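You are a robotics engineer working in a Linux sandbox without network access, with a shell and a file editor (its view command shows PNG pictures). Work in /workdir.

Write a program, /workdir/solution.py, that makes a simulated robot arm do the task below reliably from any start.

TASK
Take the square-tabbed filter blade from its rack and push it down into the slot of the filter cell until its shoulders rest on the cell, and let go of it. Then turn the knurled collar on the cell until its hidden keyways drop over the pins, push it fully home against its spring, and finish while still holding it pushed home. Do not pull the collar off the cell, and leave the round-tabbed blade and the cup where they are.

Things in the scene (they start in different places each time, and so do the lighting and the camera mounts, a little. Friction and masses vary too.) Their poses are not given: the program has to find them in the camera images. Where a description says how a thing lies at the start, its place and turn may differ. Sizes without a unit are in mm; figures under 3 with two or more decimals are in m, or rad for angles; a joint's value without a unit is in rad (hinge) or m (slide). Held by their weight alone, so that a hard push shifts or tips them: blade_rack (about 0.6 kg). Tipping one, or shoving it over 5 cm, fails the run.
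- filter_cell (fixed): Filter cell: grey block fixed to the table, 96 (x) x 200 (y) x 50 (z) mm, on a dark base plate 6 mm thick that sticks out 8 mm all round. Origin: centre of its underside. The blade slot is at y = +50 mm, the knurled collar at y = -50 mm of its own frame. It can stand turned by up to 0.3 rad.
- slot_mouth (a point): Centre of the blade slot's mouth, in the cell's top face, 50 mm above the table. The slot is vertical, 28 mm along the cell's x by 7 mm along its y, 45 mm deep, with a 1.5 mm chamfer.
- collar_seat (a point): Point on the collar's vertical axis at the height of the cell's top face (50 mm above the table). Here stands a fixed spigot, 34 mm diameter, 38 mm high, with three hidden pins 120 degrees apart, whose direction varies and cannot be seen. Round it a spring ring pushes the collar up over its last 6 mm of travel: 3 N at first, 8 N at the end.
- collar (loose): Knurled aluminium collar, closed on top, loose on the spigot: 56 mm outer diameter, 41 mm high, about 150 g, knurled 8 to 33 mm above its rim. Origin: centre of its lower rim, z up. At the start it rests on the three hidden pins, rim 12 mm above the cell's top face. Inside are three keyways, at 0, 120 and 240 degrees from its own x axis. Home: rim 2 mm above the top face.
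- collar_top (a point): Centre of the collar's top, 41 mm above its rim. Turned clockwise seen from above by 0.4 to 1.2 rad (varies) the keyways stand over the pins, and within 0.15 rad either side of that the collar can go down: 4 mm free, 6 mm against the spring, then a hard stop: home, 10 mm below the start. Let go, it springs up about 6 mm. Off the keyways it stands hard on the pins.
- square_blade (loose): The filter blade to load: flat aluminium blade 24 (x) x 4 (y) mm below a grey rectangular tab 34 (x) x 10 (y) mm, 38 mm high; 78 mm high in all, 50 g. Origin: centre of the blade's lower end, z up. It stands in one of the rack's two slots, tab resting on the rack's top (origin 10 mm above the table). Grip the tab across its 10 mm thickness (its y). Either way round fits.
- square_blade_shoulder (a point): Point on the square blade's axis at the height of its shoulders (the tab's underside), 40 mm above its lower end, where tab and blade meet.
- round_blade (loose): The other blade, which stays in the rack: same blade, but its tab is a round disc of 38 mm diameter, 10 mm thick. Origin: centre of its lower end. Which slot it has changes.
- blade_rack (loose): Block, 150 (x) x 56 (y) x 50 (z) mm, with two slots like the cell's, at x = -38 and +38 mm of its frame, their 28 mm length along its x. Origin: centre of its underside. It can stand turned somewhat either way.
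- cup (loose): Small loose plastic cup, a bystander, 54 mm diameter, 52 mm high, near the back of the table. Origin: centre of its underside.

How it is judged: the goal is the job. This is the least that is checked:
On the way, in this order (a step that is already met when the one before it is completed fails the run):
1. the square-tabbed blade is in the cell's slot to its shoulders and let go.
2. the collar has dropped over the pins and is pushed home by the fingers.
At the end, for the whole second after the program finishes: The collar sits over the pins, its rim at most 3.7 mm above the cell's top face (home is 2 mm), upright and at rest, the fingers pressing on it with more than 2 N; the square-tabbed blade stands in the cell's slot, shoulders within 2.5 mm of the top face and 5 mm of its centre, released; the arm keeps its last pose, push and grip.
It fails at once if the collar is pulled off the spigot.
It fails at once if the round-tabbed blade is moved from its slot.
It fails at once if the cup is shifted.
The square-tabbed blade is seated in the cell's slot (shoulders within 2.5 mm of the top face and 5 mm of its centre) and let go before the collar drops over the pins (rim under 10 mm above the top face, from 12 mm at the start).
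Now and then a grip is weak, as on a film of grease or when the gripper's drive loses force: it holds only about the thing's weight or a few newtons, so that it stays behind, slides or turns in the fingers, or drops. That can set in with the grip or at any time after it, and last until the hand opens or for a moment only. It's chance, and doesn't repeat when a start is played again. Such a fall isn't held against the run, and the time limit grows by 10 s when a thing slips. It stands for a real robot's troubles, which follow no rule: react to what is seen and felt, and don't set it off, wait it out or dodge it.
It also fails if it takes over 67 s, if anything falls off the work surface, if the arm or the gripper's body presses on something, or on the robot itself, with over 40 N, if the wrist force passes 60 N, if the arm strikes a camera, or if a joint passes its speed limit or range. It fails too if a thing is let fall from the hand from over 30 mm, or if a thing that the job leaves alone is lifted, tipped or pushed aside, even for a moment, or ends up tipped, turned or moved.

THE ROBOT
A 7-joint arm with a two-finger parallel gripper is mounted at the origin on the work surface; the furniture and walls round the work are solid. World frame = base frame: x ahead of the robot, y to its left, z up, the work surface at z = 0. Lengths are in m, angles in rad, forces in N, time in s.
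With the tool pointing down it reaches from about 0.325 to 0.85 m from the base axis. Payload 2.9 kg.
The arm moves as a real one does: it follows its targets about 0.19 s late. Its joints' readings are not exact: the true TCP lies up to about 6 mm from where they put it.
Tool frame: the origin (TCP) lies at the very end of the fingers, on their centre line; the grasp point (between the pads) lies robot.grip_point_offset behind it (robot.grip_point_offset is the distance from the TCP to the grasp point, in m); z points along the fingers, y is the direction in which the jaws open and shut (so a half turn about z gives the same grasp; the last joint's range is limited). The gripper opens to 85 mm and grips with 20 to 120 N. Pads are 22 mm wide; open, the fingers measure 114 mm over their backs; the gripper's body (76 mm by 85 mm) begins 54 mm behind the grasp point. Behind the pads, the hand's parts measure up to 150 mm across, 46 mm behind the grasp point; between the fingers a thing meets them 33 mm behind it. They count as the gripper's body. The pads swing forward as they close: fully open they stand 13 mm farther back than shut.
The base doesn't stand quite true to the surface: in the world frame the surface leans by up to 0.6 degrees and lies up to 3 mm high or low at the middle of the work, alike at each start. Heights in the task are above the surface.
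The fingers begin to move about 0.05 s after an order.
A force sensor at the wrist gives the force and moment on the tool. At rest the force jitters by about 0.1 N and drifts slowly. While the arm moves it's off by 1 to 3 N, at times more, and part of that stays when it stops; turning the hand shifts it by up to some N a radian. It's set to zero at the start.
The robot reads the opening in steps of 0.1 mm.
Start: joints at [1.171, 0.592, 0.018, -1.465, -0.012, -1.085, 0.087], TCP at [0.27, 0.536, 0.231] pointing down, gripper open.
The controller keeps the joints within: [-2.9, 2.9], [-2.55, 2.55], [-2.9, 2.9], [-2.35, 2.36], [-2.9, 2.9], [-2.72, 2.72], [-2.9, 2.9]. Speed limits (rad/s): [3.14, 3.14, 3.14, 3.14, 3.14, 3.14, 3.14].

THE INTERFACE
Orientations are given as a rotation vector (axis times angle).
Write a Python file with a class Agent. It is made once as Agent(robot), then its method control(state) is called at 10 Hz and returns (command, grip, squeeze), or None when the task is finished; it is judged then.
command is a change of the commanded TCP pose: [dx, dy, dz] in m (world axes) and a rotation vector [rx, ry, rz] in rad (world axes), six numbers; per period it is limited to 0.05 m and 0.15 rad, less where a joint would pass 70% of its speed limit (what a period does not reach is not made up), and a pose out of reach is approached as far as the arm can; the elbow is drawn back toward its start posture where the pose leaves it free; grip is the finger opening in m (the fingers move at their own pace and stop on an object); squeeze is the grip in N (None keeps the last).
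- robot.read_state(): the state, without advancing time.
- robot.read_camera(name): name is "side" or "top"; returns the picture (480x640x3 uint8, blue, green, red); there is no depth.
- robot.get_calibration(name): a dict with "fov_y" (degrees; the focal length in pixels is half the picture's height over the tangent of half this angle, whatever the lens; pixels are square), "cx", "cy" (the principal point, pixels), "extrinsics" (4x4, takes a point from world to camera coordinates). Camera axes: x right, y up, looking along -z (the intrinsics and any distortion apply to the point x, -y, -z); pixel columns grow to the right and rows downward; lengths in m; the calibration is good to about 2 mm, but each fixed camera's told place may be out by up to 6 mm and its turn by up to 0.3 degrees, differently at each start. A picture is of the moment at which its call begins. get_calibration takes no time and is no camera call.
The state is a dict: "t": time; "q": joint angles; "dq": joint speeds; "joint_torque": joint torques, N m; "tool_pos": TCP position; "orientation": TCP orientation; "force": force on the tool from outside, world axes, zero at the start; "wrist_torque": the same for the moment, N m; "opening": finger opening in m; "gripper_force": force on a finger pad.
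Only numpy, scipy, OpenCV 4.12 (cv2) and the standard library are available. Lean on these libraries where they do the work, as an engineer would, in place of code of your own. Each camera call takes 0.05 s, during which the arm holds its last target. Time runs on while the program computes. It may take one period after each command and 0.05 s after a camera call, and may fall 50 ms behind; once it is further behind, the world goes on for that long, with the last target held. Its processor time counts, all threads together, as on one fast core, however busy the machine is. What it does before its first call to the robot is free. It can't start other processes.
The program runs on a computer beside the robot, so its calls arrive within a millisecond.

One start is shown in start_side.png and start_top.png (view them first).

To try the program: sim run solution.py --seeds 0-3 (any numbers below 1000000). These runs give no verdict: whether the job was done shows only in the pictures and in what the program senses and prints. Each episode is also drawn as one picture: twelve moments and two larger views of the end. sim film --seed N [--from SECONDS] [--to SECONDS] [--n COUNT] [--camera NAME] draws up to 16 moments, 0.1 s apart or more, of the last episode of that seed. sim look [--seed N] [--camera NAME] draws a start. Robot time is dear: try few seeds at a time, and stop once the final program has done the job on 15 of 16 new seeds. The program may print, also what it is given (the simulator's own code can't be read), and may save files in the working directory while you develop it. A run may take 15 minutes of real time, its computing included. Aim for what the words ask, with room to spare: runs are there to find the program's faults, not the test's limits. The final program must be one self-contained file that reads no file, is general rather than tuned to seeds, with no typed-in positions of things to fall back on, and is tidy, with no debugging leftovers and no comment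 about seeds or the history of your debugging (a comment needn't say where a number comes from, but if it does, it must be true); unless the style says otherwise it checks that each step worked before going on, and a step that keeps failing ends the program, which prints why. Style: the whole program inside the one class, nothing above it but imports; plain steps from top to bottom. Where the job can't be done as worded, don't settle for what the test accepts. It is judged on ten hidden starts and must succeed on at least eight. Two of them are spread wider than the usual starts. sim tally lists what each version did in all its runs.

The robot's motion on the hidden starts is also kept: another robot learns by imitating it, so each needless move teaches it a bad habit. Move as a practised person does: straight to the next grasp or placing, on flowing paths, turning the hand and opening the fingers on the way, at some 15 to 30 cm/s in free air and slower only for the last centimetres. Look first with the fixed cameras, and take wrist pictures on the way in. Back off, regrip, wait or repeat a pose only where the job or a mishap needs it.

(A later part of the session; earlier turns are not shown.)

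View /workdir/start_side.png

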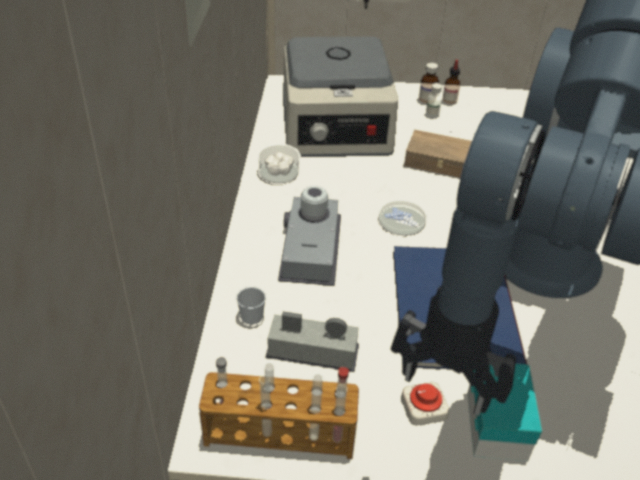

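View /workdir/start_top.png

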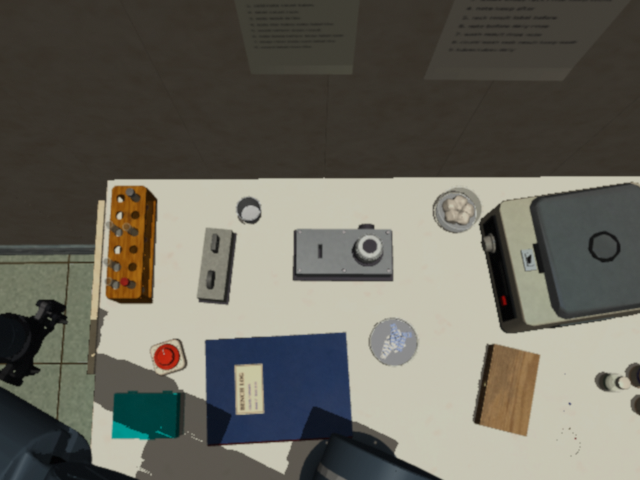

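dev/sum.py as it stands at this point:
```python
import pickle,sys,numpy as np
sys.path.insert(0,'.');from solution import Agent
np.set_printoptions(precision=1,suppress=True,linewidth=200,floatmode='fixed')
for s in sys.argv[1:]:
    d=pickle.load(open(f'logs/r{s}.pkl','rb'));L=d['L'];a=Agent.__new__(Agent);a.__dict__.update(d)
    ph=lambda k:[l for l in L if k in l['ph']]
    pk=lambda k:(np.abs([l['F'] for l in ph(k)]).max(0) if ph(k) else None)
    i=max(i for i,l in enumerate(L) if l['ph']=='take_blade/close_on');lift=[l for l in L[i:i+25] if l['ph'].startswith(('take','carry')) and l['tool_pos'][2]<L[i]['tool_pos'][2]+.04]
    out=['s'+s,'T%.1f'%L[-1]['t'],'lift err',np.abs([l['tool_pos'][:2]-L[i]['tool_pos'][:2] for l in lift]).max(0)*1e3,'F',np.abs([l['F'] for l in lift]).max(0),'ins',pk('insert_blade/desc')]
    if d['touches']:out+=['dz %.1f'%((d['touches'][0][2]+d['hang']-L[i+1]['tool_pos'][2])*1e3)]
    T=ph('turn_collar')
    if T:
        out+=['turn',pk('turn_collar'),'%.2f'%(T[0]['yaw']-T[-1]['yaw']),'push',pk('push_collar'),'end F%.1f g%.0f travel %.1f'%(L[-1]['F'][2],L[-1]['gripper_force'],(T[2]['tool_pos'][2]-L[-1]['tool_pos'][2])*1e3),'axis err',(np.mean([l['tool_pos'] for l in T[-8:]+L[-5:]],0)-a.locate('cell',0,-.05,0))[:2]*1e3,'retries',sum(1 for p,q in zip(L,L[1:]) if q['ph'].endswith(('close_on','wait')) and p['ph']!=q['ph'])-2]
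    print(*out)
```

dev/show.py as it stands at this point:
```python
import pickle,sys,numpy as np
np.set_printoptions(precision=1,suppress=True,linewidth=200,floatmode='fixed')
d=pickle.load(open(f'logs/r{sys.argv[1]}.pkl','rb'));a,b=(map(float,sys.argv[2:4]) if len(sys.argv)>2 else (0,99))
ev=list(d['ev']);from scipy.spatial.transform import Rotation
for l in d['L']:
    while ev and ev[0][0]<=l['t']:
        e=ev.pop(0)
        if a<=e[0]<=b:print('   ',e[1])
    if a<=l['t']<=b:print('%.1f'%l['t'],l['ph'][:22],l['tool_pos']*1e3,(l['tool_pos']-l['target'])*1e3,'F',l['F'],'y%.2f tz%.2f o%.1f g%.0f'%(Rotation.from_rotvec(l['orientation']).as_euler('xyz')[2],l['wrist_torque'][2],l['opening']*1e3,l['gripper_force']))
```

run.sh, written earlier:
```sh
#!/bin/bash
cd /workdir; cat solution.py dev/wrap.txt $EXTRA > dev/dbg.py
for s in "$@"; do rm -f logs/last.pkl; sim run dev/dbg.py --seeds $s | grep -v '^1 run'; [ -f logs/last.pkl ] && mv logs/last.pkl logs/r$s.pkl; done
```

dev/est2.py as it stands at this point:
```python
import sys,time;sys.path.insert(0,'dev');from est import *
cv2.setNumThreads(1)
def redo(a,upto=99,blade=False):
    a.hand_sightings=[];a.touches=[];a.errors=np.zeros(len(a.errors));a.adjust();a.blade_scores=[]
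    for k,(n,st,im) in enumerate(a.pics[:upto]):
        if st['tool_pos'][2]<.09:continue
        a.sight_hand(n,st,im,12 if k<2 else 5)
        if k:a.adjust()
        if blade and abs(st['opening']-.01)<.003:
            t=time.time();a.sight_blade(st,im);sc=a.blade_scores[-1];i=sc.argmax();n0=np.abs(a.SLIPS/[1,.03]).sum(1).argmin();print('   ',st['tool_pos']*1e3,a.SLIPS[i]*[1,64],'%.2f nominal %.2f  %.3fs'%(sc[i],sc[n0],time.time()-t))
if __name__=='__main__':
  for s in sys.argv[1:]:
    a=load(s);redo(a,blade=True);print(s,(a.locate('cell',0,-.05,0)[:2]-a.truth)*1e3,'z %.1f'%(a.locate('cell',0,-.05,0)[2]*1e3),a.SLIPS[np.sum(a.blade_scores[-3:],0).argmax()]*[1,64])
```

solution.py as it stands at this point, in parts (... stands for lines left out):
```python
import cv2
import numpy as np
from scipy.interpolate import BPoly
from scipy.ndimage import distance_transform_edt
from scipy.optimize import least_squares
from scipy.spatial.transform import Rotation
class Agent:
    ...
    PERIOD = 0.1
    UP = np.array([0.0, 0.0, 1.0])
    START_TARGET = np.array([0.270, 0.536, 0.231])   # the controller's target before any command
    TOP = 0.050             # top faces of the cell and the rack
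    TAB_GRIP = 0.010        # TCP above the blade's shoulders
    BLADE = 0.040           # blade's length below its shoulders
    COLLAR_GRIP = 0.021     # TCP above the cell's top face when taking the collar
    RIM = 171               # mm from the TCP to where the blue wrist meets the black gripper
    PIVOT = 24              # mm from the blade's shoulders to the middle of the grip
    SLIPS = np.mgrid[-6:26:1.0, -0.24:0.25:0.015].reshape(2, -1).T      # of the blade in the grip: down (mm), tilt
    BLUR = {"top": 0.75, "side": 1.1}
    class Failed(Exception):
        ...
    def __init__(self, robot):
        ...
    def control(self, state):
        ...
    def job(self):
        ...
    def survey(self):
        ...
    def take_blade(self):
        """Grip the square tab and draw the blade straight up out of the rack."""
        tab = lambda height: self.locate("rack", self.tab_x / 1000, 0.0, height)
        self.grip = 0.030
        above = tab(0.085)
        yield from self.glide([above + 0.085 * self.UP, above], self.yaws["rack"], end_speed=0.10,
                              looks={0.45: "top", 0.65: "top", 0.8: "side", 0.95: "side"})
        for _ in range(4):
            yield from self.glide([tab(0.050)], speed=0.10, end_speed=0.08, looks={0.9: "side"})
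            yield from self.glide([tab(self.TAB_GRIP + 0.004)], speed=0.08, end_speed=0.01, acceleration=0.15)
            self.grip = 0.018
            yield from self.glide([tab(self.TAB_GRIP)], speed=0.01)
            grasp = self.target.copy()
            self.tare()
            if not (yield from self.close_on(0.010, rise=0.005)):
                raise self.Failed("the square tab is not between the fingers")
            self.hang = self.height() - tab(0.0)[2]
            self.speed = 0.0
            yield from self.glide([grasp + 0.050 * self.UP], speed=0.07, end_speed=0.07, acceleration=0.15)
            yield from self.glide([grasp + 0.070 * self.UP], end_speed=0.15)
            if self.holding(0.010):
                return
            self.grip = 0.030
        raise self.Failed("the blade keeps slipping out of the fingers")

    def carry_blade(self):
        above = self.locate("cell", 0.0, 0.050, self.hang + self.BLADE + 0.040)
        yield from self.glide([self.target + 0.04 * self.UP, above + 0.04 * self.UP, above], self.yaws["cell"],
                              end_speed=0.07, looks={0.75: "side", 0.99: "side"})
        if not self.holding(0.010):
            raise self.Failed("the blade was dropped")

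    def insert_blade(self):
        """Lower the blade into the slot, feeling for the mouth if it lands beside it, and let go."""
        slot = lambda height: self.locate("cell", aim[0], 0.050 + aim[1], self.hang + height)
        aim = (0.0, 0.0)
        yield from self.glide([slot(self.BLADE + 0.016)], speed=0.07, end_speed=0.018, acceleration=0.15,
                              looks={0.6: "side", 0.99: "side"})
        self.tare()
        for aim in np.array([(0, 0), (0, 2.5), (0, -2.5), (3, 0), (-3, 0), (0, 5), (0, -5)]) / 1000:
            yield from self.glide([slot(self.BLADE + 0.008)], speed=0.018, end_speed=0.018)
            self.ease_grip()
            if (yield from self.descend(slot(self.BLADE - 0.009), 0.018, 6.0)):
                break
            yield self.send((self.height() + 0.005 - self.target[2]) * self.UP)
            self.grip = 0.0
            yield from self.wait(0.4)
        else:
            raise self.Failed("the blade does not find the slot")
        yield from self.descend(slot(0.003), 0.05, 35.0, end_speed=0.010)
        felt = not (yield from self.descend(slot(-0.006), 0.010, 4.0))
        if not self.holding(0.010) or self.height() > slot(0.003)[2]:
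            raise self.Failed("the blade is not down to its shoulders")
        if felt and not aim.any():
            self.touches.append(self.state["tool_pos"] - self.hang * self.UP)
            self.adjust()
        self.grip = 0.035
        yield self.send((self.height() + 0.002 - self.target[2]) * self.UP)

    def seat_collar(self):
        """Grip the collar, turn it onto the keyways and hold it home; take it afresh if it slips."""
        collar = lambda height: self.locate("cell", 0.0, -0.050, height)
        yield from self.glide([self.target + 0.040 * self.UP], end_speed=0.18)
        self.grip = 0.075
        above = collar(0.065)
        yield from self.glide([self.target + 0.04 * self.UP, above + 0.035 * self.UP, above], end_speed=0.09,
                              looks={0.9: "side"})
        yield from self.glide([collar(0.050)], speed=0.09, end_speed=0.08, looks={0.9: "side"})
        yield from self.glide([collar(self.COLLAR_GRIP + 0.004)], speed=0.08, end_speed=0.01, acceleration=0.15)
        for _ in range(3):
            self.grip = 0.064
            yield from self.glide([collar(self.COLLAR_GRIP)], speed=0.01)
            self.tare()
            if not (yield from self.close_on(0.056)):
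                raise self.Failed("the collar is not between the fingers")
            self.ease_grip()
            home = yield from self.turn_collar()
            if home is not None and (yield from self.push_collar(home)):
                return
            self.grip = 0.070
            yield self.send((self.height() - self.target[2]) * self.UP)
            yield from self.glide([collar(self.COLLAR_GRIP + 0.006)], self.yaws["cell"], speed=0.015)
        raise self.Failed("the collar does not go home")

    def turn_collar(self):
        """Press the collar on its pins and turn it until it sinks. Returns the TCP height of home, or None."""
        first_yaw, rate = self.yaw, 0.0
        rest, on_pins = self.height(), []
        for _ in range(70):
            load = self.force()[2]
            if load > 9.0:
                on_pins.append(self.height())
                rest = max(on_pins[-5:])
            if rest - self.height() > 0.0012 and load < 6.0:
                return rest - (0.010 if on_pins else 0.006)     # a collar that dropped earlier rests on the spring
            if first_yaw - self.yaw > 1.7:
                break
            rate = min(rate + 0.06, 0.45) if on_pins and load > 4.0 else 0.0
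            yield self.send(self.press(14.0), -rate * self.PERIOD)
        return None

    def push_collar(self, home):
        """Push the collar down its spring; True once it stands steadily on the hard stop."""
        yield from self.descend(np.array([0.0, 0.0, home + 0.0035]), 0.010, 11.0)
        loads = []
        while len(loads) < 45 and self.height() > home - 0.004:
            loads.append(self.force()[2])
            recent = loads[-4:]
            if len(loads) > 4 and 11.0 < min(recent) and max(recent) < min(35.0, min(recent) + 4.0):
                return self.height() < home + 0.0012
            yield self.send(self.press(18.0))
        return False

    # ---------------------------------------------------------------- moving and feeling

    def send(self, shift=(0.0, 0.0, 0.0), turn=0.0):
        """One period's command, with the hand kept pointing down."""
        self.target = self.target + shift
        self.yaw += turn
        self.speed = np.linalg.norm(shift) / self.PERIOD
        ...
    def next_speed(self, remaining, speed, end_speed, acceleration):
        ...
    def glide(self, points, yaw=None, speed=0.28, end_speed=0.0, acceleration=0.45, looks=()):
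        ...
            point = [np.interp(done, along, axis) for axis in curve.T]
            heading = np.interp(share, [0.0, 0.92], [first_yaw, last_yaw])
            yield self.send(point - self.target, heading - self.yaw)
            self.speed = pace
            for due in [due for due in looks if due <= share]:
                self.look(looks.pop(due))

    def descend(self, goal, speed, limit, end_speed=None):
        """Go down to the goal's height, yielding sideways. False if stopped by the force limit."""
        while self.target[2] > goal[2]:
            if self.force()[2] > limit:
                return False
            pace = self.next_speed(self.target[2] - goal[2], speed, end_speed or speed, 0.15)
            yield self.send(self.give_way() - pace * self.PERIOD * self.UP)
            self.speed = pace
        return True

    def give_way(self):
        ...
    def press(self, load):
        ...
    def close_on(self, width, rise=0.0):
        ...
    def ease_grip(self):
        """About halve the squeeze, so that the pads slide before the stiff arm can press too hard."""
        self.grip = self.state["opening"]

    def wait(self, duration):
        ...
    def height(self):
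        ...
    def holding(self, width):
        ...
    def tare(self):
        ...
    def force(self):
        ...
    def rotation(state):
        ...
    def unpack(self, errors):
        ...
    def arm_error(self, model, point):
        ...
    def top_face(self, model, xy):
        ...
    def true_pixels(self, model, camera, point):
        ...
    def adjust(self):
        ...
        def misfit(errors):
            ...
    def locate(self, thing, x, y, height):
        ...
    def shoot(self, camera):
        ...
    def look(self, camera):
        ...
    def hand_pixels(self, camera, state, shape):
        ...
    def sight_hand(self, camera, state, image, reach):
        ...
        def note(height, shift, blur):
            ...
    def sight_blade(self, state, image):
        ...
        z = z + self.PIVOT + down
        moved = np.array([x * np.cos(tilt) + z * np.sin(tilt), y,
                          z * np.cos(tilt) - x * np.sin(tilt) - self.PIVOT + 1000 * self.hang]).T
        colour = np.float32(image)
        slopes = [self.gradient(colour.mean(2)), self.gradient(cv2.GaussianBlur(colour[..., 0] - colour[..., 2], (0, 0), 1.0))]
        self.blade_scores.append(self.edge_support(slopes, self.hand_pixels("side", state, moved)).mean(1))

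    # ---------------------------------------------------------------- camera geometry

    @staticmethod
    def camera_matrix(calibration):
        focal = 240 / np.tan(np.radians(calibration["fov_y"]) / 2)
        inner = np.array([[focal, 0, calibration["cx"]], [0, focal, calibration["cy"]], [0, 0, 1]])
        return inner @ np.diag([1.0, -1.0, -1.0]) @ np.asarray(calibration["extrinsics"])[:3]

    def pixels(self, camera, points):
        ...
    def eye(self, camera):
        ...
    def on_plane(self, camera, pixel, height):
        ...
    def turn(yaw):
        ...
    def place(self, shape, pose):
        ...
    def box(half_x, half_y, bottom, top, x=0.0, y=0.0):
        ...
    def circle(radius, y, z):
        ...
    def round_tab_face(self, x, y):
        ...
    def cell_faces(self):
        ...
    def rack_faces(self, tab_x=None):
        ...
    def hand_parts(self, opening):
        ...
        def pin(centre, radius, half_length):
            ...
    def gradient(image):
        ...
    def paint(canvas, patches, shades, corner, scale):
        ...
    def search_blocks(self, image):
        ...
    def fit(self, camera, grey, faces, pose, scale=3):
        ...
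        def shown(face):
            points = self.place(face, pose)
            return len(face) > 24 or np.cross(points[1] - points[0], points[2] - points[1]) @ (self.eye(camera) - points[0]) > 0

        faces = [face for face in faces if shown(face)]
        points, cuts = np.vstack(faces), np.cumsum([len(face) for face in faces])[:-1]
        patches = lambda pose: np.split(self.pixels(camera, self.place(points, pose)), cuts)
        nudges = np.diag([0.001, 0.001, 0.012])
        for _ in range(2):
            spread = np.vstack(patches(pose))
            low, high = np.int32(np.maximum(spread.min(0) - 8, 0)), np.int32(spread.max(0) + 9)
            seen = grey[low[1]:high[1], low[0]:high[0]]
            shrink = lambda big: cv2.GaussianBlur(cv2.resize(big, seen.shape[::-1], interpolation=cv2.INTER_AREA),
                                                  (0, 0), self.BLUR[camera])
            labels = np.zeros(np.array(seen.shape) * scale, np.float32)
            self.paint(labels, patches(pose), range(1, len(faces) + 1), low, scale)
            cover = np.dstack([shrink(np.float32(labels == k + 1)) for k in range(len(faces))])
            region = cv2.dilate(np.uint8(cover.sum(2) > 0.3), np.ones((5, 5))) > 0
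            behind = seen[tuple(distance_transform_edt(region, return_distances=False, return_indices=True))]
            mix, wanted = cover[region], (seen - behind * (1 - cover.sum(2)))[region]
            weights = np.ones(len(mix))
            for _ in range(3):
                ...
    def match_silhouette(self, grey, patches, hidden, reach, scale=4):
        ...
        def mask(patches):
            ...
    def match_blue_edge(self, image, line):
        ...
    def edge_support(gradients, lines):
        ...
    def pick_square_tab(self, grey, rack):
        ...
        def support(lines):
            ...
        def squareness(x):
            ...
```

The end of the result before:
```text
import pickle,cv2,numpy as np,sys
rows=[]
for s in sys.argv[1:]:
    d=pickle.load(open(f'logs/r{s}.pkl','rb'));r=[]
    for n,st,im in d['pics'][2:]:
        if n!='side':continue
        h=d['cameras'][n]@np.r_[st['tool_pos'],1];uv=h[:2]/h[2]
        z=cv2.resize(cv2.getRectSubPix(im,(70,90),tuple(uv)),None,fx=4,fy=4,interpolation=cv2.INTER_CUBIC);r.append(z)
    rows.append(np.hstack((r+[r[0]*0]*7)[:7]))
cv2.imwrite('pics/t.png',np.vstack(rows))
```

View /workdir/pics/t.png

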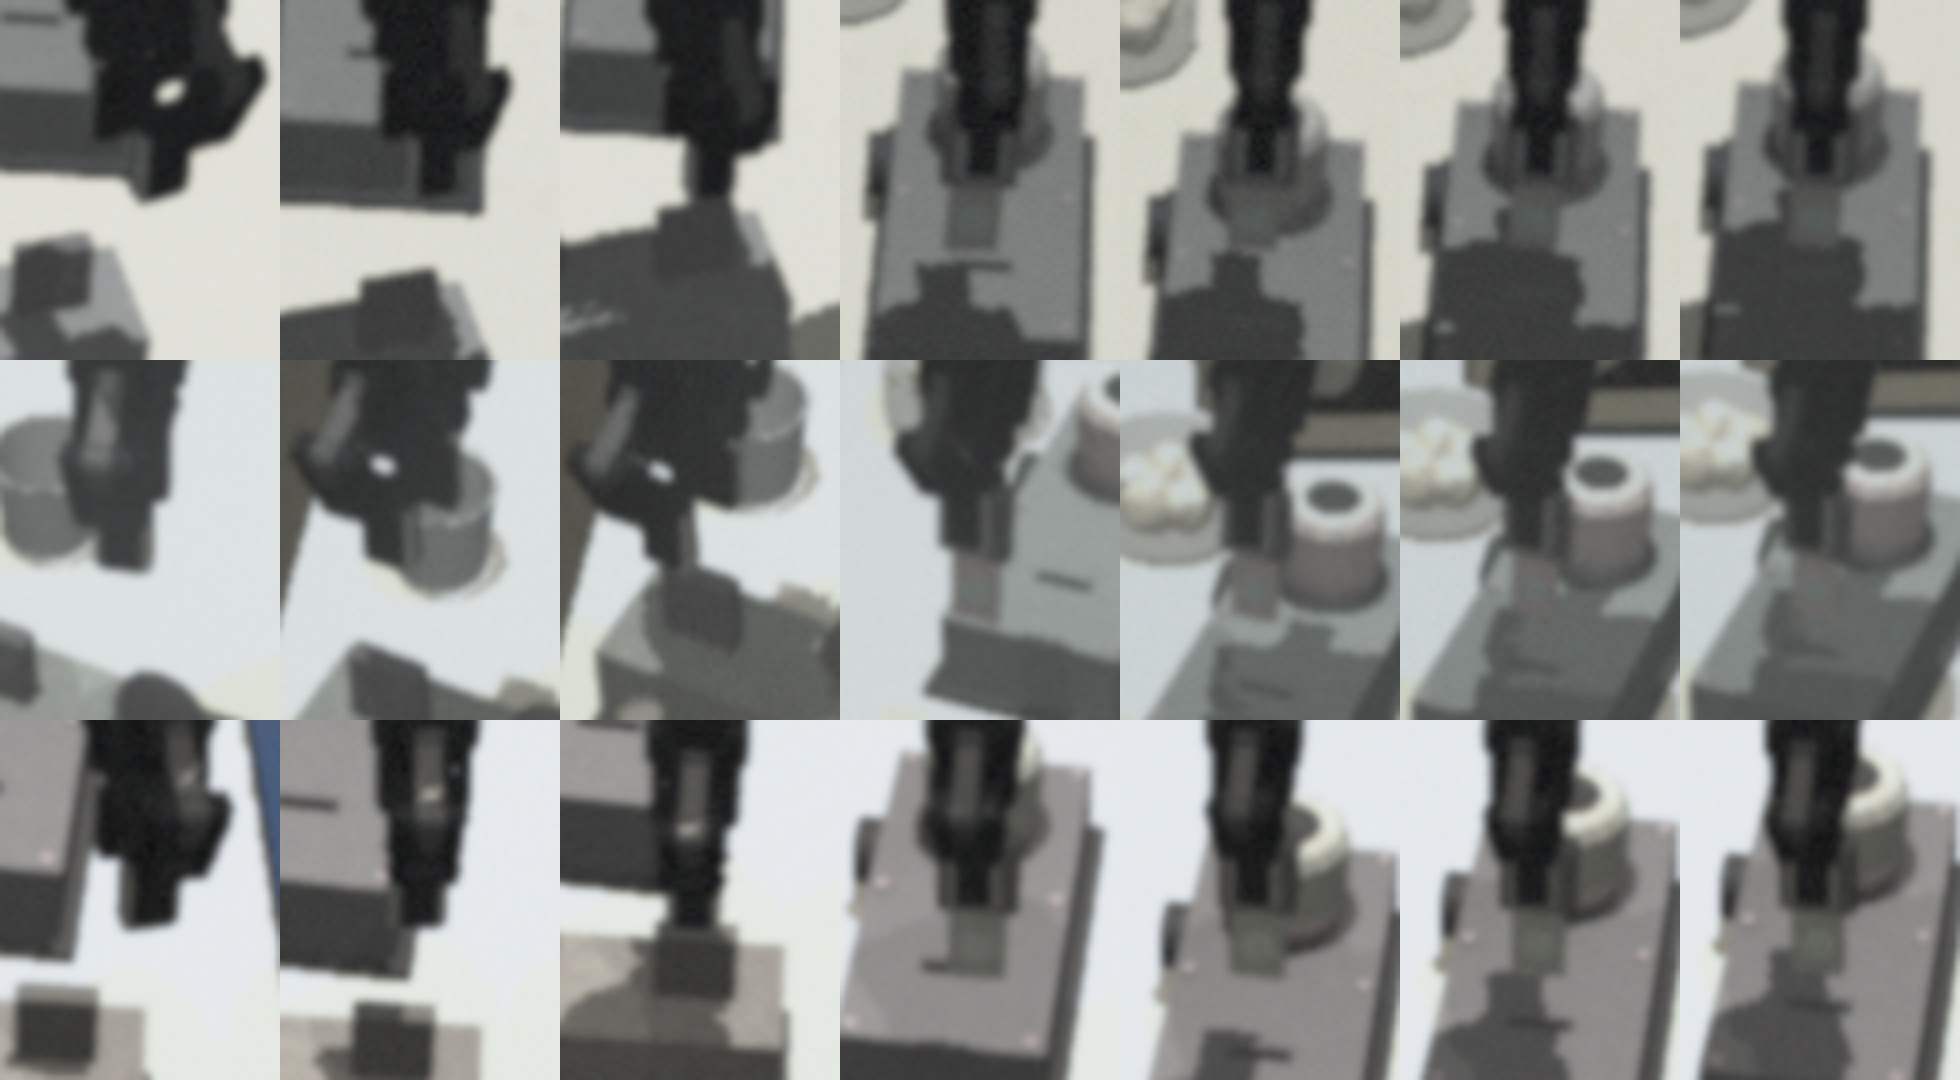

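```bash
cd /workdir && python - <<'E'
s=open('solution.py').read()
def rep(a,b):
    global s
    assert s.count(a)==1,(s.count(a),a)
    s=s.replace(a,b)
i=s.index('    def insert_blade');j=s.index('    def seat_collar')
s=s[:i]+'''    def insert_blade(self):
        """Lower the blade into the slot, feeling for the mouth if it lands beside it, and let go."""
        def slot(height, aim=(0.0, 0.0)):
            """Where the TCP is when the blade's shoulders are this high above the slot."""
            down, across = self.blade_slip()
            return self.locate("cell", aim[0] - across, 0.050 + aim[1], self.hang + down + height)

        yield from self.glide([slot(self.BLADE + 0.016)], speed=0.07, end_speed=0.04, acceleration=0.15,
                              looks={0.3: "side", 0.9: "side"})
        yield from self.glide([slot(self.BLADE + 0.006)], speed=0.04, end_speed=0.010, acceleration=0.15)
        self.tare()
        for aim in self.AIMS:
            if aim.any():
                yield self.send(np.r_[0.0, 0.0, self.height() + 0.008 - self.target[2]])
                yield from self.wait(0.2)
                yield from self.glide([slot(self.BLADE + 0.010, aim)], speed=0.015)
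            if (yield from self.descend(slot(self.BLADE - 0.007)[2], 0.010, 5.0)):
                break
        else:
            raise self.Failed("the blade does not find the slot")
        self.ease_grip()
        yield from self.descend(slot(0.003)[2], 0.045, 12.0, end_speed=0.010)
        felt = not (yield from self.descend(slot(-0.006)[2], 0.010, 4.0))
        if not self.holding(0.010) or self.height() > slot(0.003)[2]:
            raise self.Failed("the blade is not down to its shoulders")
        if felt and not aim.any():
            self.touches.append(self.state["tool_pos"] - self.hang * self.UP)
            self.adjust()
        self.grip = 0.035
        yield self.send((self.height() + 0.002 - self.target[2]) * self.UP)

'''+s[j:]
rep('''    BLUR =''','''    AIMS = np.array([(0, 0), (0, -2.8), (0, 2.8), (-3.5, 0), (3.5, 0), (0, -5.5), (0, 5.5), (-7, 0), (7, 0)]) / 1000
    BLUR =''')
rep('''        for _ in range(3):
            self.grip = 0.064''','''        for attempt in range(3):
            self.grip = 0.064''')
rep('''            self.ease_grip()
            home =''','''            if attempt == 0:
                self.ease_grip()
            home =''')
rep('''            rate = min(rate + 0.06, 0.45) if on_pins and load > 4.0 else 0.0
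            yield self.send(self.press(14.0), -rate * self.PERIOD)
''','''            rate = min(rate + 0.06, 0.45) if on_pins and load > 3.0 else 0.0
            relief = next(reliefs, 0.0) if rate else 0.0
            yield self.send(self.press(14.0) + relief * self.UP, -rate * self.PERIOD)
''')
rep('''        rest, on_pins = self.height(), []
''','''        rest, on_pins = self.height(), []
        reliefs = iter([0.0005] * 4)        # the arm sags as the turn frees its joints
''')
rep('''        yield from self.descend(np.array([0.0, 0.0, home + 0.0035]), 0.010, 11.0)
''','''        yield self.send((self.height() - 0.002 - self.target[2]) * self.UP)
        yield from self.descend(home + 0.003, 0.005, 11.0)
''')
rep('''    def descend(self, goal, speed, limit, end_speed=None):
        """Go down to the goal's height, yielding sideways. False if stopped by the force limit."""
        while self.target[2] > goal[2]:''','''    def descend(self, height, speed, limit, end_speed=None):
        """Go down to the height, yielding sideways. False if stopped by the force limit."""
        while self.target[2] > height:''')
rep("self.target[2] - goal[2], speed","self.target[2] - height, speed")
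rep('''"""About halve the squeeze, so that the pads slide before the stiff arm can press too hard."""
        self.grip = self.state["opening"]''','''"""About halve the squeeze, so that the pads slide before the stiff arm can press too hard."""
        self.grip = self.state["opening"] + 0.0003''')
rep('''    # ---------------------------------------------------------------- camera geometry
''','''    def blade_slip(self):
        """How far the blade's tip has moved down and along the cell's x in the grip, where that is plain to see."""
        scores = np.mean(self.blade_scores, axis=0)
        down, tilt = self.SLIPS.T
        tip = np.c_[down, (self.PIVOT + down + 1000 * self.BLADE) * np.sin(tilt)]
        unmoved = np.abs(tip).max(1) < 1.1
        if scores.max() < scores[unmoved].max() + 0.04:
            return 0.0, 0.0
        return tip[scores.argmax()] / 1000

    # ---------------------------------------------------------------- camera geometry
''')
open('solution.py','w').write(s)
E
sed -i 's/a.SLIPS\[np.sum(a.blade_scores\[-3:\],0).argmax()\]\*\[1,64\]/np.array(a.blade_slip())*1e3/' dev/est2.py; python dev/est2.py 0 1 3 4 5 | grep -v '^ '; dev/run.sh 6 7 8; python dev/sum.py 6 7 8
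```

```text
0 [-0.5  0.0] z 48.2 [0.0 0.0]
1 [-0.8  2.7] z 49.4 [0.0 0.0]
3 [0.1 1.1] z 47.6 [0.0 0.0]
4 [-0.5 -0.6] z 49.7 [0.0 0.0]
5 [0.2 1.0] z 48.2 [0.0 0.0]
seed 6: ran (18.56 s, 0.91 s of it while the program computed)
  peaks (forces smoothed over 0.04 s; joint_speed as a share of its limit): {'wrist_N': 22.92, 'joint_speed': 0.17}
seed 6 drawn, picture: /workdir/pics/film_52_6.png
seed 7: ran (19.0 s, 1.45 s of it while the program computed)
  peaks (forces smoothed over 0.04 s; joint_speed as a share of its limit): {'wrist_N': 30.71, 'joint_speed': 0.23}
seed 7 drawn, picture: /workdir/pics/film_53_7.png
seed 8: ran (18.62 s, 0.97 s of it while the program computed)
  peaks (forces smoothed over 0.04 s; joint_speed as a share of its limit): {'wrist_N': 25.23, 'joint_speed': 0.18}
seed 8 drawn, picture: /workdir/pics/film_54_8.png
s6 T17.3 lift err [2.7 1.8] F [ 5.0  1.5 19.7] ins [0.4 0.6 0.4] dz 0.6 turn [ 2.4  3.3 23.1] 0.97 push [ 2.5 11.0 20.9] end F20.3 g16 travel 10.1 axis err [-0.0 -1.2] retries 0
s7 T17.7 lift err [3.0 1.9] F [ 3.8  2.8 17.9] ins [0.3 0.7 0.5] dz 0.2 turn [ 2.3  2.8 20.8] 0.52 push [ 6.2  7.9 28.2] end F30.2 g14 travel 10.9 axis err [-0.1 -0.7] retries 0
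s8 T17.3 lift err [2.7 1.4] F [ 3.6  2.0 14.9] ins [0.3 0.5 0.5] dz -0.2 turn [ 2.8  4.8 25.1] 0.70 push [ 4.5  3.5 22.6] end F17.1 g13 travel 10.5 axis err [-0.3  0.1] retries 0
```

```bash
cd /workdir && python dev/show.py 7 12.8 30 | cut -c1-130; python dev/show.py 6 15 30 | cut -c1-130
```

View /workdir/pics/film_53_7.png

```text
12.8 seat_collar/glide [465.4 -16.2  90.3] [ 0.7 -0.5 13.7] F [0.1 0.3 0.8] y-0.16 tz-0.04 o75.0 g0
12.9 seat_collar/glide [464.7 -16.1  84.1] [-0.0 -0.4  9.7] F [-0.1  0.6  0.7] y-0.16 tz-0.03 o75.0 g0
13.0 seat_collar/glide [464.4 -16.1  79.4] [-0.3 -0.4  6.4] F [0.2 0.4 0.5] y-0.16 tz-0.03 o75.0 g0
13.1 seat_collar/glide [464.5 -16.1  76.4] [-0.2 -0.3  4.4] F [-0.1  0.3  0.5] y-0.16 tz-0.03 o75.0 g0
13.2 seat_collar/glide [464.7 -16.0  74.5] [-0.0 -0.3  3.6] F [0.1 0.2 0.5] y-0.16 tz-0.03 o69.3 g0
13.3 seat_collar/glide [464.8 -16.0  73.3] [ 0.2 -0.2  3.3] F [0.2 0.3 0.6] y-0.16 tz-0.04 o64.0 g0
13.4 seat_collar/glide [464.9 -16.0  72.3] [ 0.2 -0.2  3.3] F [-0.2  0.1  0.6] y-0.16 tz-0.04 o64.0 g0
13.5 seat_collar/close_on [464.9 -15.9  71.2] [ 0.2 -0.2  2.3] F [0.0 0.0 0.0] y-0.16 tz-0.04 o64.0 g0
13.6 seat_collar/close_on [464.8 -15.9  70.2] [ 0.1 -0.2  1.2] F [-0.0 -0.3 -0.2] y-0.16 tz-0.04 o58.2 g0
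13.7 seat_collar/turn_colla [465.2 -16.0  70.1] [ 0.5 -0.3  0.6] F [-1.1  0.4 16.3] y-0.16 tz-0.05 o55.6 g26
13.8 seat_collar/turn_colla [465.2 -16.0  70.1] [ 0.5 -0.3  0.1] F [-0.7 -0.1 15.6] y-0.16 tz-0.03 o55.6 g26
13.9 seat_collar/turn_colla [465.2 -16.0  70.1] [ 0.5 -0.2 -0.4] F [-0.2 -2.1 10.1] y-0.16 tz-0.02 o55.7 g19
14.0 seat_collar/turn_colla [465.1 -15.7  70.0] [ 0.4  0.2 -0.9] F [ 0.3 -2.8 12.4] y-0.17 tz-0.02 o55.9 g12
14.1 seat_collar/turn_colla [465.0 -15.2  70.0] [ 0.3  0.7 -1.0] F [ 0.8 -1.5 14.6] y-0.18 tz0.01 o55.9 g12
14.2 seat_collar/turn_colla [464.4 -15.7  70.0] [-0.3  0.2 -1.0] F [ 1.4  1.9 15.4] y-0.20 tz-0.02 o55.9 g12
14.3 seat_collar/turn_colla [463.6 -16.4  69.9] [-1.2 -0.6 -1.2] F [ 1.4  1.6 19.4] y-0.23 tz0.00 o55.9 g13
14.4 seat_collar/turn_colla [463.7 -16.8  69.9] [-1.1 -1.0 -1.3] F [-0.8  1.4 20.2] y-0.26 tz0.03 o55.9 g13
14.5 seat_collar/turn_colla [464.0 -17.1  69.9] [-0.6 -1.4 -1.5] F [-2.3  0.6 20.8] y-0.30 tz0.04 o55.9 g13
14.6 seat_collar/turn_colla [464.6 -17.4  69.9] [-0.1 -1.6 -1.6] F [-1.2  0.0 18.1] y-0.34 tz0.02 o55.9 g13
14.7 seat_collar/turn_colla [464.5 -17.4  69.9] [-0.1 -1.6 -1.6] F [-0.7 -0.4 16.5] y-0.38 tz0.01 o55.9 g13
14.8 seat_collar/turn_colla [464.4 -17.4  69.8] [-0.2 -1.7 -1.7] F [-0.4 -0.4 15.5] y-0.43 tz0.03 o55.9 g12
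14.9 seat_collar/turn_colla [464.3 -17.4  69.7] [-0.4 -1.7 -1.8] F [-0.1 -0.6 13.7] y-0.47 tz0.01 o55.9 g12
15.0 seat_collar/turn_colla [464.0 -17.4  69.5] [-0.7 -1.6 -1.9] F [ 0.2 -1.0  7.6] y-0.52 tz-0.02 o55.9 g12
15.1 seat_collar/turn_colla [463.6 -17.1  69.2] [-1.1 -1.3 -2.1] F [0.1 0.1 6.9] y-0.56 tz-0.01 o55.9 g12
15.2 seat_collar/turn_colla [463.4 -16.9  68.8] [-1.3 -1.1 -2.1] F [ 1.5  0.3 -1.4] y-0.61 tz-0.08 o55.9 g11
15.3 seat_collar/push_colla [463.4 -16.7  68.3] [-1.3 -1.0  2.0] F [ 1.4 -0.5 -1.2] y-0.65 tz-0.04 o55.9 g11
15.4 seat_collar/push_colla [463.3 -16.8  68.5] [-1.4 -1.1  2.6] F [ 1.3  0.1 -1.8] y-0.68 tz-0.05 o55.9 g11
15.5 seat_collar/push_colla [463.3 -16.8  67.9] [-1.4 -1.0  2.5] F [ 0.9 -0.1 -1.5] y-0.69 tz-0.05 o55.9 g11
15.6 seat_collar/push_colla [463.2 -16.8  66.7] [-1.6 -1.1  1.9] F [ 3.0  0.4 -1.1] y-0.69 tz-0.06 o55.9 g11
15.7 seat_collar/push_colla [463.2 -16.8  66.4] [-1.7 -1.1  2.1] F [ 4.2  0.8 -1.4] y-0.70 tz-0.05 o55.9 g11
15.8 seat_collar/push_colla [463.2 -16.6  66.2] [-1.8 -0.8  2.4] F [ 3.1 -2.6  0.1] y-0.70 tz-0.06 o55.9 g11
15.9 seat_collar/push_colla [464.1 -15.3  65.7] [-0.9  0.7  2.4] F [ 0.9 -5.0  2.0] y-0.69 tz-0.06 o55.9 g12
16.0 seat_collar/push_colla [465.1 -15.1  65.2] [0.1 1.2 2.4] F [-1.9 -7.9  3.8] y-0.69 tz-0.05 o55.9 g12
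16.1 seat_collar/push_colla [465.1 -15.1  64.8] [0.3 1.4 2.3] F [-4.0 -7.6  4.0] y-0.69 tz-0.04 o55.9 g12
16.2 seat_collar/push_colla [465.1 -15.1  64.4] [0.5 1.7 2.1] F [-6.2 -7.0  4.3] y-0.69 tz-0.05 o55.9 g12
16.3 seat_collar/push_colla [465.1 -15.1  63.9] [0.8 1.9 1.9] F [-6.2 -5.7  4.4] y-0.69 tz-0.05 o55.9 g12
16.4 seat_collar/push_colla [465.1 -15.1  63.3] [0.9 2.0 1.5] F [-5.3 -5.0  4.8] y-0.69 tz-0.05 o55.9 g12
16.5 seat_collar/push_colla [465.1 -15.1  62.7] [1.1 2.1 1.3] F [-4.6 -4.0  5.1] y-0.69 tz-0.06 o55.9 g12
16.6 seat_collar/push_colla [465.1 -15.1  62.2] [1.2 2.2 1.0] F [-3.9 -3.2  5.1] y-0.69 tz-0.07 o55.9 g12
16.7 seat_collar/push_colla [465.1 -15.1  61.7] [1.3 2.3 0.8] F [-3.2 -2.6  5.2] y-0.69 tz-0.06 o55.9 g12
16.8 seat_collar/push_colla [465.1 -15.1  61.3] [1.3 2.3 0.6] F [-2.8 -2.0  5.6] y-0.69 tz-0.07 o55.9 g12
16.9 seat_collar/push_colla [465.1 -15.1  60.9] [1.4 2.4 0.4] F [-2.4 -1.7  5.9] y-0.69 tz-0.07 o55.9 g12
17.0 seat_collar/push_colla [465.1 -15.1  60.5] [1.4 2.4 0.2] F [-2.1 -1.6  6.2] y-0.69 tz-0.06 o55.9 g12
17.1 seat_collar/push_colla [465.1 -15.1  60.1] [1.5 2.4 0.0] F [-2.1 -0.6 10.0] y-0.69 tz-0.06 o55.9 g12
17.2 seat_collar/push_colla [465.1 -15.2  60.0] [ 1.5  2.4 -0.0] F [-3.2  0.7 17.1] y-0.69 tz-0.06 o55.9 g13
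17.3 seat_collar/push_colla [465.1 -15.2  60.0] [ 1.7  2.3 -0.2] F [-3.8  1.6 22.5] y-0.69 tz-0.06 o55.9 g13
17.4 seat_collar/push_colla [465.1 -15.2  59.8] [ 1.8  2.2 -0.6] F [-4.3  2.3 28.1] y-0.69 tz-0.08 o55.9 g14
17.5 seat_collar/push_colla [465.2 -15.3  59.6] [ 2.0  2.1 -1.1] F [-3.4  2.3 27.5] y-0.69 tz-0.06 o55.9 g14
17.6 seat_collar/push_colla [465.2 -15.3  59.4] [ 2.0  2.0 -1.6] F [-2.6  2.3 28.2] y-0.69 tz-0.07 o55.9 g14
17.7  [465.2 -15.3  59.2] [ 2.0  2.0 -1.8] F [-1.9  2.4 30.2] y-0.69 tz-0.07 o55.9 g14
15.1 seat_collar/turn_colla [537.9 -41.6  70.1] [-0.0 -2.0 -1.9] F [-0.5 -0.3 15.3] y-0.66 tz0.33 o55.8 g15
15.2 seat_collar/turn_colla [537.8 -41.6  70.1] [-0.1 -2.0 -2.0] F [-0.1  0.3 15.1] y-0.70 tz0.32 o55.8 g15
15.3 seat_collar/turn_colla [537.8 -41.6  70.0] [-0.1 -2.0 -2.0] F [-0.1  0.0 14.2] y-0.75 tz0.33 o55.8 g15
15.4 seat_collar/turn_colla [537.7 -41.6  70.0] [-0.2 -2.1 -2.1] F [-0.5 -0.1 13.8] y-0.79 tz0.32 o55.8 g15
15.5 seat_collar/turn_colla [537.6 -41.6  69.8] [-0.3 -2.1 -2.2] F [-0.6 -0.5 12.0] y-0.84 tz0.33 o55.8 g15
15.6 seat_collar/turn_colla [537.2 -41.7  69.4] [-0.7 -2.1 -2.5] F [-0.3 -1.2  7.9] y-0.88 tz0.29 o55.8 g14
15.7 seat_collar/turn_colla [536.6 -41.5  69.1] [-1.3 -1.9 -2.6] F [-0.5 -0.4  6.5] y-0.93 tz0.31 o55.8 g14
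15.8 seat_collar/push_colla [536.6 -40.8  68.2] [-1.3 -1.2  2.0] F [ 1.3 -0.0 -1.6] y-0.97 tz0.28 o55.8 g14
15.9 seat_collar/push_colla [536.6 -40.8  67.9] [-1.3 -1.2  2.3] F [ 1.0 -0.4 -1.1] y-1.02 tz0.28 o55.8 g14
16.0 seat_collar/push_colla [536.4 -41.0  66.5] [-1.5 -1.4  1.3] F [ 2.1 -1.0 -0.6] y-1.04 tz0.30 o55.8 g14
16.1 seat_collar/push_colla [536.4 -41.0  65.3] [-1.6 -1.4  0.7] F [ 1.7 -0.7  2.7] y-1.05 tz0.31 o55.8 g14
16.2 seat_collar/push_colla [536.3 -41.1  65.3] [-1.6 -1.5  1.2] F [1.3 0.7 2.1] y-1.06 tz0.31 o55.8 g14
16.3 seat_collar/push_colla [536.4 -41.1  65.0] [-1.6 -1.5  1.4] F [ 0.0 -1.0  2.7] y-1.06 tz0.28 o55.8 g14
16.4 seat_collar/push_colla [537.3 -39.8  64.5] [-0.7  0.1  1.3] F [ 0.5 -8.2  3.6] y-1.05 tz0.27 o55.8 g14
16.5 seat_collar/push_colla [537.5 -39.7  64.0] [-0.4  0.5  1.4] F [ -0.4 -11.0   5.5] y-1.05 tz0.29 o55.8 g14
16.6 seat_collar/push_colla [537.8 -39.7  63.5] [-0.1  0.9  1.1] F [ -1.3 -10.2   5.8] y-1.05 tz0.30 o55.8 g14
16.7 seat_collar/push_colla [538.2 -39.7  62.5] [0.4 1.2 0.3] F [-2.0 -8.6  6.6] y-1.05 tz0.31 o55.8 g14
16.8 seat_collar/push_colla [538.2 -39.7  61.6] [ 0.4  1.5 -0.4] F [-1.0 -7.5  7.4] y-1.05 tz0.30 o55.8 g14
16.9 seat_collar/push_colla [538.2 -39.7  60.7] [ 0.4  1.7 -1.1] F [-0.4 -6.1  7.9] y-1.05 tz0.31 o55.8 g14
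17.0 seat_collar/push_colla [538.2 -39.7  60.3] [ 0.4  1.7 -1.5] F [-1.6 -3.5 17.6] y-1.05 tz0.30 o55.8 g15
17.1 seat_collar/push_colla [538.2 -39.8  60.2] [ 0.5  1.8 -1.7] F [-2.3 -2.3 20.9] y-1.05 tz0.31 o55.8 g16
17.2 seat_collar/push_colla [538.2 -39.7  60.2] [ 0.5  1.8 -1.7] F [-2.5 -2.2 20.2] y-1.05 tz0.31 o55.8 g16
17.3  [538.2 -39.7  60.2] [ 0.5  1.9 -1.7] F [-2.4 -1.8 20.3] y-1.05 tz0.30 o55.8 g16
```

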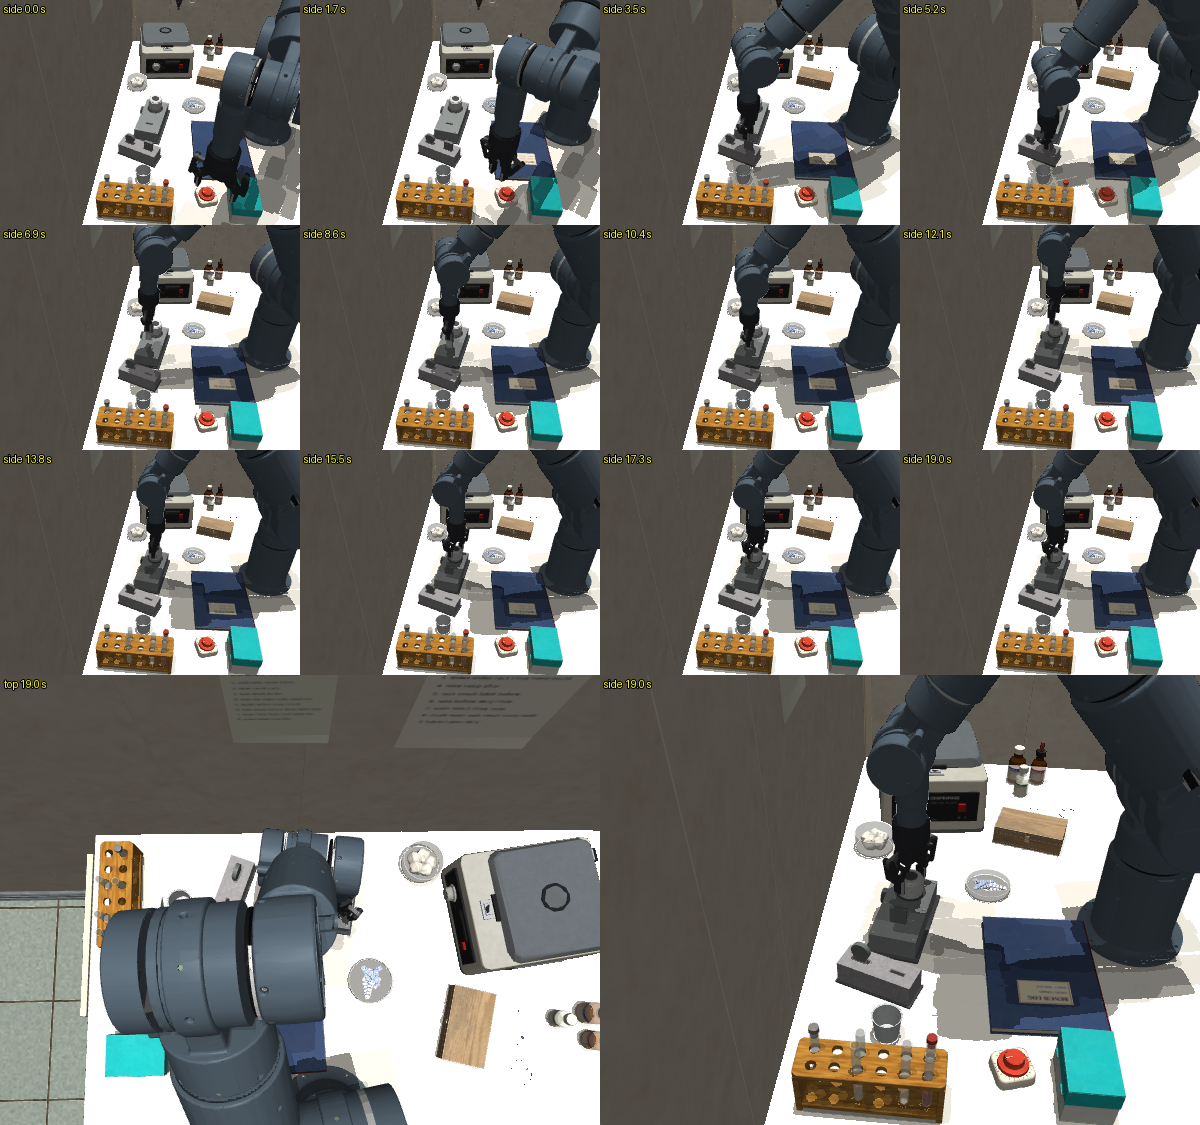

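```bash
cd /workdir && sim tally | tail -3; cat > dev/lift.py <<'E'
import pickle,sys,numpy as np
np.set_printoptions(precision=1,suppress=True,linewidth=200,floatmode='fixed')
for s in sys.argv[1:]:
    d=pickle.load(open(f'logs/r{s}.pkl','rb'));L=d['L']
    i=max(i for i,l in enumerate(L) if l['ph']=='take_blade/close_on');p0=L[i]['target'];r=p0[:2]/np.linalg.norm(p0[:2]);t=np.array([-r[1],r[0]])
    S=L[i:i+13];P=np.array([l['tool_pos'] for l in S]);F=np.array([l['F'] for l in S])
    print(s,'R%.2f rack yaw-az %.2f'%(np.linalg.norm(p0[:2]),d['yaws']['rack']-np.arctan2(r[1],r[0])));print('  z',(P[:,2]-P[0,2])*1e3);print('  r',(P-p0)[:,:2]@r*1e3);print('  t',(P-p0)[:,:2]@t*1e3);print('  F',np.linalg.norm(F[:,:2],axis=1))
E
python dev/lift.py 1 2 3 4 5 6 7 8
```

```text
version 7, dev/dbg.py: 4 runs, on seeds 1,3-5; peak wrist force 51 N, highest fall 0 mm, largest shift of a thing to be left alone 2 mm
version 8, dev/dbg.py: 3 runs, on seeds 6-8; peak wrist force 31 N, highest fall 0 mm, largest shift of a thing to be left alone 3 mm
The program as it stands hasn't run.
1 R0.60 rack yaw-az -0.60
  z [ 0.0 -0.1 -0.2 -0.2  0.0  2.9 10.1 18.9 26.8 33.6 40.9 51.0 62.0]
  r [ 0.0  0.1  0.1  0.1  0.1  0.1 -0.9 -0.7 -1.4 -2.6 -3.7 -2.7 -1.0]
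  t [-0.2 -0.3 -0.3 -0.3 -0.5 -0.6 -0.6 -0.6 -0.5 -0.4 -0.5 -0.5 -0.4]
  F [0.2 2.1 4.4 5.3 0.3 0.7 0.7 0.2 0.1 1.3 0.7 0.3 0.6]
2 R0.55 rack yaw-az -0.42
  z [ 0.0  0.0 -0.0 -0.1  0.0  0.6  4.3 11.0 19.9 30.7 43.5 57.3 77.6]
  r [-0.2 -0.1 -0.1 -0.0  0.0 -0.1 -0.3 -1.0 -2.0 -3.9 -4.0 -1.5  0.7]
  t [-0.2 -0.4 -0.4 -0.4 -0.5 -0.6 -0.6 -0.3 -0.4 -0.7 -0.4 -0.2 -0.0]
  F [0.5 0.8 1.8 2.8 0.5 0.5 0.9 0.8 0.8 1.1 0.5 0.6 0.7]
3 R0.49 rack yaw-az -0.14
  z [ 0.0  0.1  0.1  0.2  3.3  8.1 13.8 19.9 26.2 33.4 42.0 51.9 62.4]
  r [-0.2 -0.0  0.1  0.2 -0.3 -0.7 -1.3 -2.5 -4.2 -2.9 -1.5 -1.2 -0.4]
  t [ 0.1 -0.3 -0.6 -0.7 -0.6 -0.5 -0.2 -0.1  0.0  0.2 -1.3 -1.2 -0.7]
  F [0.1 0.1 0.2 0.6 0.5 0.1 0.4 0.4 0.5 0.4 0.8 0.7 0.2]
4 R0.66 rack yaw-az -0.84
  z [ 0.0 -0.1 -0.2 -0.1  0.3  4.8 12.5 20.7 28.0 34.7 41.5 51.2 62.7]
  r [-0.4 -0.3 -0.3 -0.3 -0.6  0.5 -0.1 -0.0 -0.8 -1.7 -3.8 -3.5 -1.2]
  t [-0.3 -0.3 -0.4 -0.3 -0.3 -0.2 -0.4 -0.4 -0.3 -0.1 -0.2 -0.6 -0.5]
  F [0.3 2.0 4.3 1.7 0.2 0.4 0.7 0.1 0.2 1.2 0.1 0.4 1.0]
5 R0.50 rack yaw-az -0.71
  z [ 0.0 -0.1 -0.1  0.0  2.5  7.5 13.8 20.3 26.9 33.5 41.5 51.2 61.8]
  r [-0.2 -0.2 -0.1 -0.2  0.4 -0.6 -0.7 -1.7 -3.0 -3.6 -2.8 -1.5 -0.5]
  t [-0.2 -0.5 -0.7 -0.8 -0.9 -0.7 -0.6 -0.6 -0.6 -0.7 -0.4 -0.1 -0.4]
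  F [0.7 1.2 1.8 0.4 1.0 0.5 0.8 1.0 0.4 1.1 0.8 0.5 0.9]
6 R0.56 rack yaw-az -0.63
  z [ 0.0 -0.2 -0.2 -0.3 -0.1  2.4  9.3 18.1 26.2 33.2 40.8 50.9 61.7]
  r [ 0.2  0.2  0.2  0.3  0.4 -0.2 -1.3 -1.2 -1.8 -3.0 -3.7 -2.3 -0.9]
  t [-0.2 -0.3 -0.4 -0.4 -0.6 -0.9 -0.7 -0.7 -0.5 -0.4 -0.7 -0.6 -0.4]
  F [0.2 2.2 3.2 5.2 0.5 0.4 0.5 0.2 0.5 1.0 0.3 0.4 0.4]
7 R0.52 rack yaw-az -0.81
  z [ 0.0 -0.1 -0.2 -0.2  0.1  3.7 10.7 18.9 26.6 33.3 41.0 51.1 61.7]
  r [ 0.2  0.1  0.2  0.2 -0.0 -0.1 -1.0 -1.1 -1.9 -3.3 -3.7 -2.2 -0.8]
  t [-0.2 -0.4 -0.5 -0.5 -1.0 -1.1 -0.9 -0.7 -0.7 -0.6 -0.9 -0.7 -0.6]
  F [0.2 1.5 3.4 4.7 0.4 0.7 0.4 0.2 0.9 0.8 0.2 0.4 0.7]
8 R0.58 rack yaw-az -0.26
  z [ 0.0 -0.1 -0.1 -0.1  0.1  3.6 10.7 19.1 26.8 33.6 41.3 51.4 62.2]
  r [-0.0  0.0  0.1  0.1  0.2 -0.1 -1.0 -1.1 -2.0 -3.0 -3.6 -2.2 -0.9]
  t [-0.2 -0.3 -0.3 -0.3 -0.3 -0.3 -0.4 -0.4 -0.4 -0.7 -0.8 -0.6 -0.5]
  F [0.2 1.5 2.9 4.1 0.7 0.5 1.4 0.5 0.8 1.6 0.8 0.3 0.6]
```

```bash
cd /workdir && python - <<'E'
s=open('solution.py').read()
def rep(a,b):
    global s
    assert s.count(a)==1,(s.count(a),a)
    s=s.replace(a,b)
rep('''            yield from self.glide([grasp + 0.050 * self.UP], speed=0.07, end_speed=0.07, acceleration=0.15)
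''','''            bow = grasp * [0.011, 0.011, 0.0]       # against the arm's pull toward its base as it reverses
            yield from self.glide([grasp + bow + 0.025 * self.UP, grasp + 0.050 * self.UP],
                                  speed=0.07, end_speed=0.07, acceleration=0.15)
''')
rep('self.state["opening"] + 0.0003','self.state["opening"] + 0.0002')
i=s.index('        loads = []\n');j=s.index('    # ---------------------------------------------------------------- moving and')
s=s[:i]+'''        felt = []
        while len(felt) < 50 and self.height() > home - 0.004:
            felt.append((self.force()[2], self.height()))
            loads, heights = np.transpose(felt[-4:])
            if len(felt) > 4 and 11.0 < loads.min() and loads.max() < 28.0 and np.ptp(loads) < 4.0 and np.ptp(heights) < 0.0002:
                return self.height() < home + 0.0012
            yield self.send(self.press(18.0))
        return False

'''+s[j:]
open('solution.py','w').write(s)
E
dev/run.sh 9 10 11 12 | grep -v drawn; python dev/sum.py 9 10 11 12; python dev/lift.py 9 10 11 12;sim tally | tail -2
```

```text
seed 9: ran (19.22 s, 0.97 s of it while the program computed)
  peaks (forces smoothed over 0.04 s; joint_speed as a share of its limit): {'wrist_N': 35.76, 'joint_speed': 0.36}
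seed 10: ran (22.11 s, 0.66 s of it while the program computed)
  peaks (forces smoothed over 0.04 s; joint_speed as a share of its limit): {'wrist_N': 28.66, 'joint_speed': 0.17}
seed 11: ran (24.03 s, 1.18 s of it while the program computed)
  peaks (forces smoothed over 0.04 s; joint_speed as a share of its limit): {'wrist_N': 25.51, 'joint_speed': 0.16}
seed 12: ran (18.48 s, 1.03 s of it while the program computed)
  peaks (forces smoothed over 0.04 s; joint_speed as a share of its limit): {'wrist_N': 23.62, 'joint_speed': 0.19}
s9 T17.9 lift err [1.0 0.9] F [ 4.8  2.0 20.0] ins [2.5 0.8 0.7] dz 0.1 turn [ 3.0  8.4 21.5] 0.43 push [ 3.2  5.3 33.7] end F14.5 g16 travel 10.7 axis err [-0.1  1.4] retries 0
s10 T20.8 lift err [1.8 2.1] F [ 4.1  1.0 17.1] ins [0.4 0.8 0.6] turn [ 5.9 12.4 24.1] 0.52 push [ 2.2  7.3 28.5] end F14.1 g14 travel 10.3 axis err [-0.5 -3.8] retries 1
s11 T22.7 lift err [1.9 1.9] F [ 4.7  0.8 18.4] ins [0.7 0.8 0.4] turn [ 4.5  8.3 23.3] 0.93 push [ 4.9  3.6 18.5] end F19.0 g16 travel 9.9 axis err [0.1 1.4] retries 2
s12 T17.2 lift err [1.6 1.9] F [1.3 1.3 5.7] ins [0.5 0.3 0.5] dz 0.7 turn [ 2.4  5.6 23.6] 0.93 push [ 2.0  9.5 21.3] end F18.9 g14 travel 10.0 axis err [-0.2 -1.3] retries 0
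9 R0.56 rack yaw-az -0.78
  z [ 0.0 -0.1 -0.2 -0.2  0.1  2.9  9.3 17.3 25.6 33.8 41.0 46.7 52.4]
  r [ 0.0  0.1  0.1  0.2  0.9  0.6 -0.7 -1.1 -0.8  0.8  0.6  0.5 -1.5]
  t [-0.2 -0.4 -0.4 -0.5 -0.9 -0.9 -0.7 -0.7 -0.8 -0.7 -0.4 -0.3 -0.3]
  F [0.2 1.7 3.9 5.1 0.4 0.7 1.1 1.4 0.7 0.2 0.3 0.7 0.6]
10 R0.60 rack yaw-az -0.57
  z [ 0.0 -0.2 -0.2 -0.3 -0.2  0.7  6.0 14.7 24.8 33.4 40.6 46.5 52.0]
  r [ 0.2  0.1  0.2  0.5  0.9  0.2 -2.3 -2.3  0.6  1.6  1.1  1.0 -1.3]
  t [-0.2 -0.5 -0.5 -0.7 -0.9 -0.7 -0.7 -1.0 -0.6 -0.6 -0.2 -0.1 -0.1]
  F [0.2 1.7 3.0 4.1 2.8 0.3 0.3 0.7 1.2 1.0 0.8 0.4 0.8]
11 R0.61 rack yaw-az -0.55
  z [ 0.0 -0.1 -0.1 -0.2 -0.1  0.4  5.1 13.7 24.2 33.1 40.5 46.4 51.9]
  r [ 0.3  0.4  0.4  0.6  1.0  0.4 -1.9 -2.4  0.3  1.7  1.2  1.2 -1.1]
  t [-0.2 -0.2 -0.3 -0.4 -0.6 -0.7 -0.3 -0.7 -0.9 -0.5 -0.3 -0.2 -0.2]
  F [0.4 1.5 3.4 4.7 4.0 0.8 0.1 0.9 0.5 0.3 0.5 0.3 0.3]
12 R0.49 rack yaw-az -0.83
  z [ 0.0 -0.1 -0.1  0.1  3.0  7.6 13.1 19.2 26.7 34.0 40.8 46.3 52.6]
  r [-0.1 -0.3 -0.2 -0.1  0.8 -0.6 -1.4 -2.5 -0.0  0.8  0.7  0.7 -0.8]
  t [-0.2 -0.5 -0.8 -0.9 -1.0 -0.9 -0.9 -0.8 -0.4 -0.3 -0.1 -0.2 -0.5]
  F [0.1 0.7 1.9 0.3 0.6 0.4 0.2 0.3 0.4 0.3 0.4 0.5 0.7]
version 9, dev/dbg.py: 4 runs, on seeds 9-12; peak wrist force 36 N, highest fall 0 mm, largest shift of a thing to be left alone 2 mm
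The program as it stands hasn't run.
```

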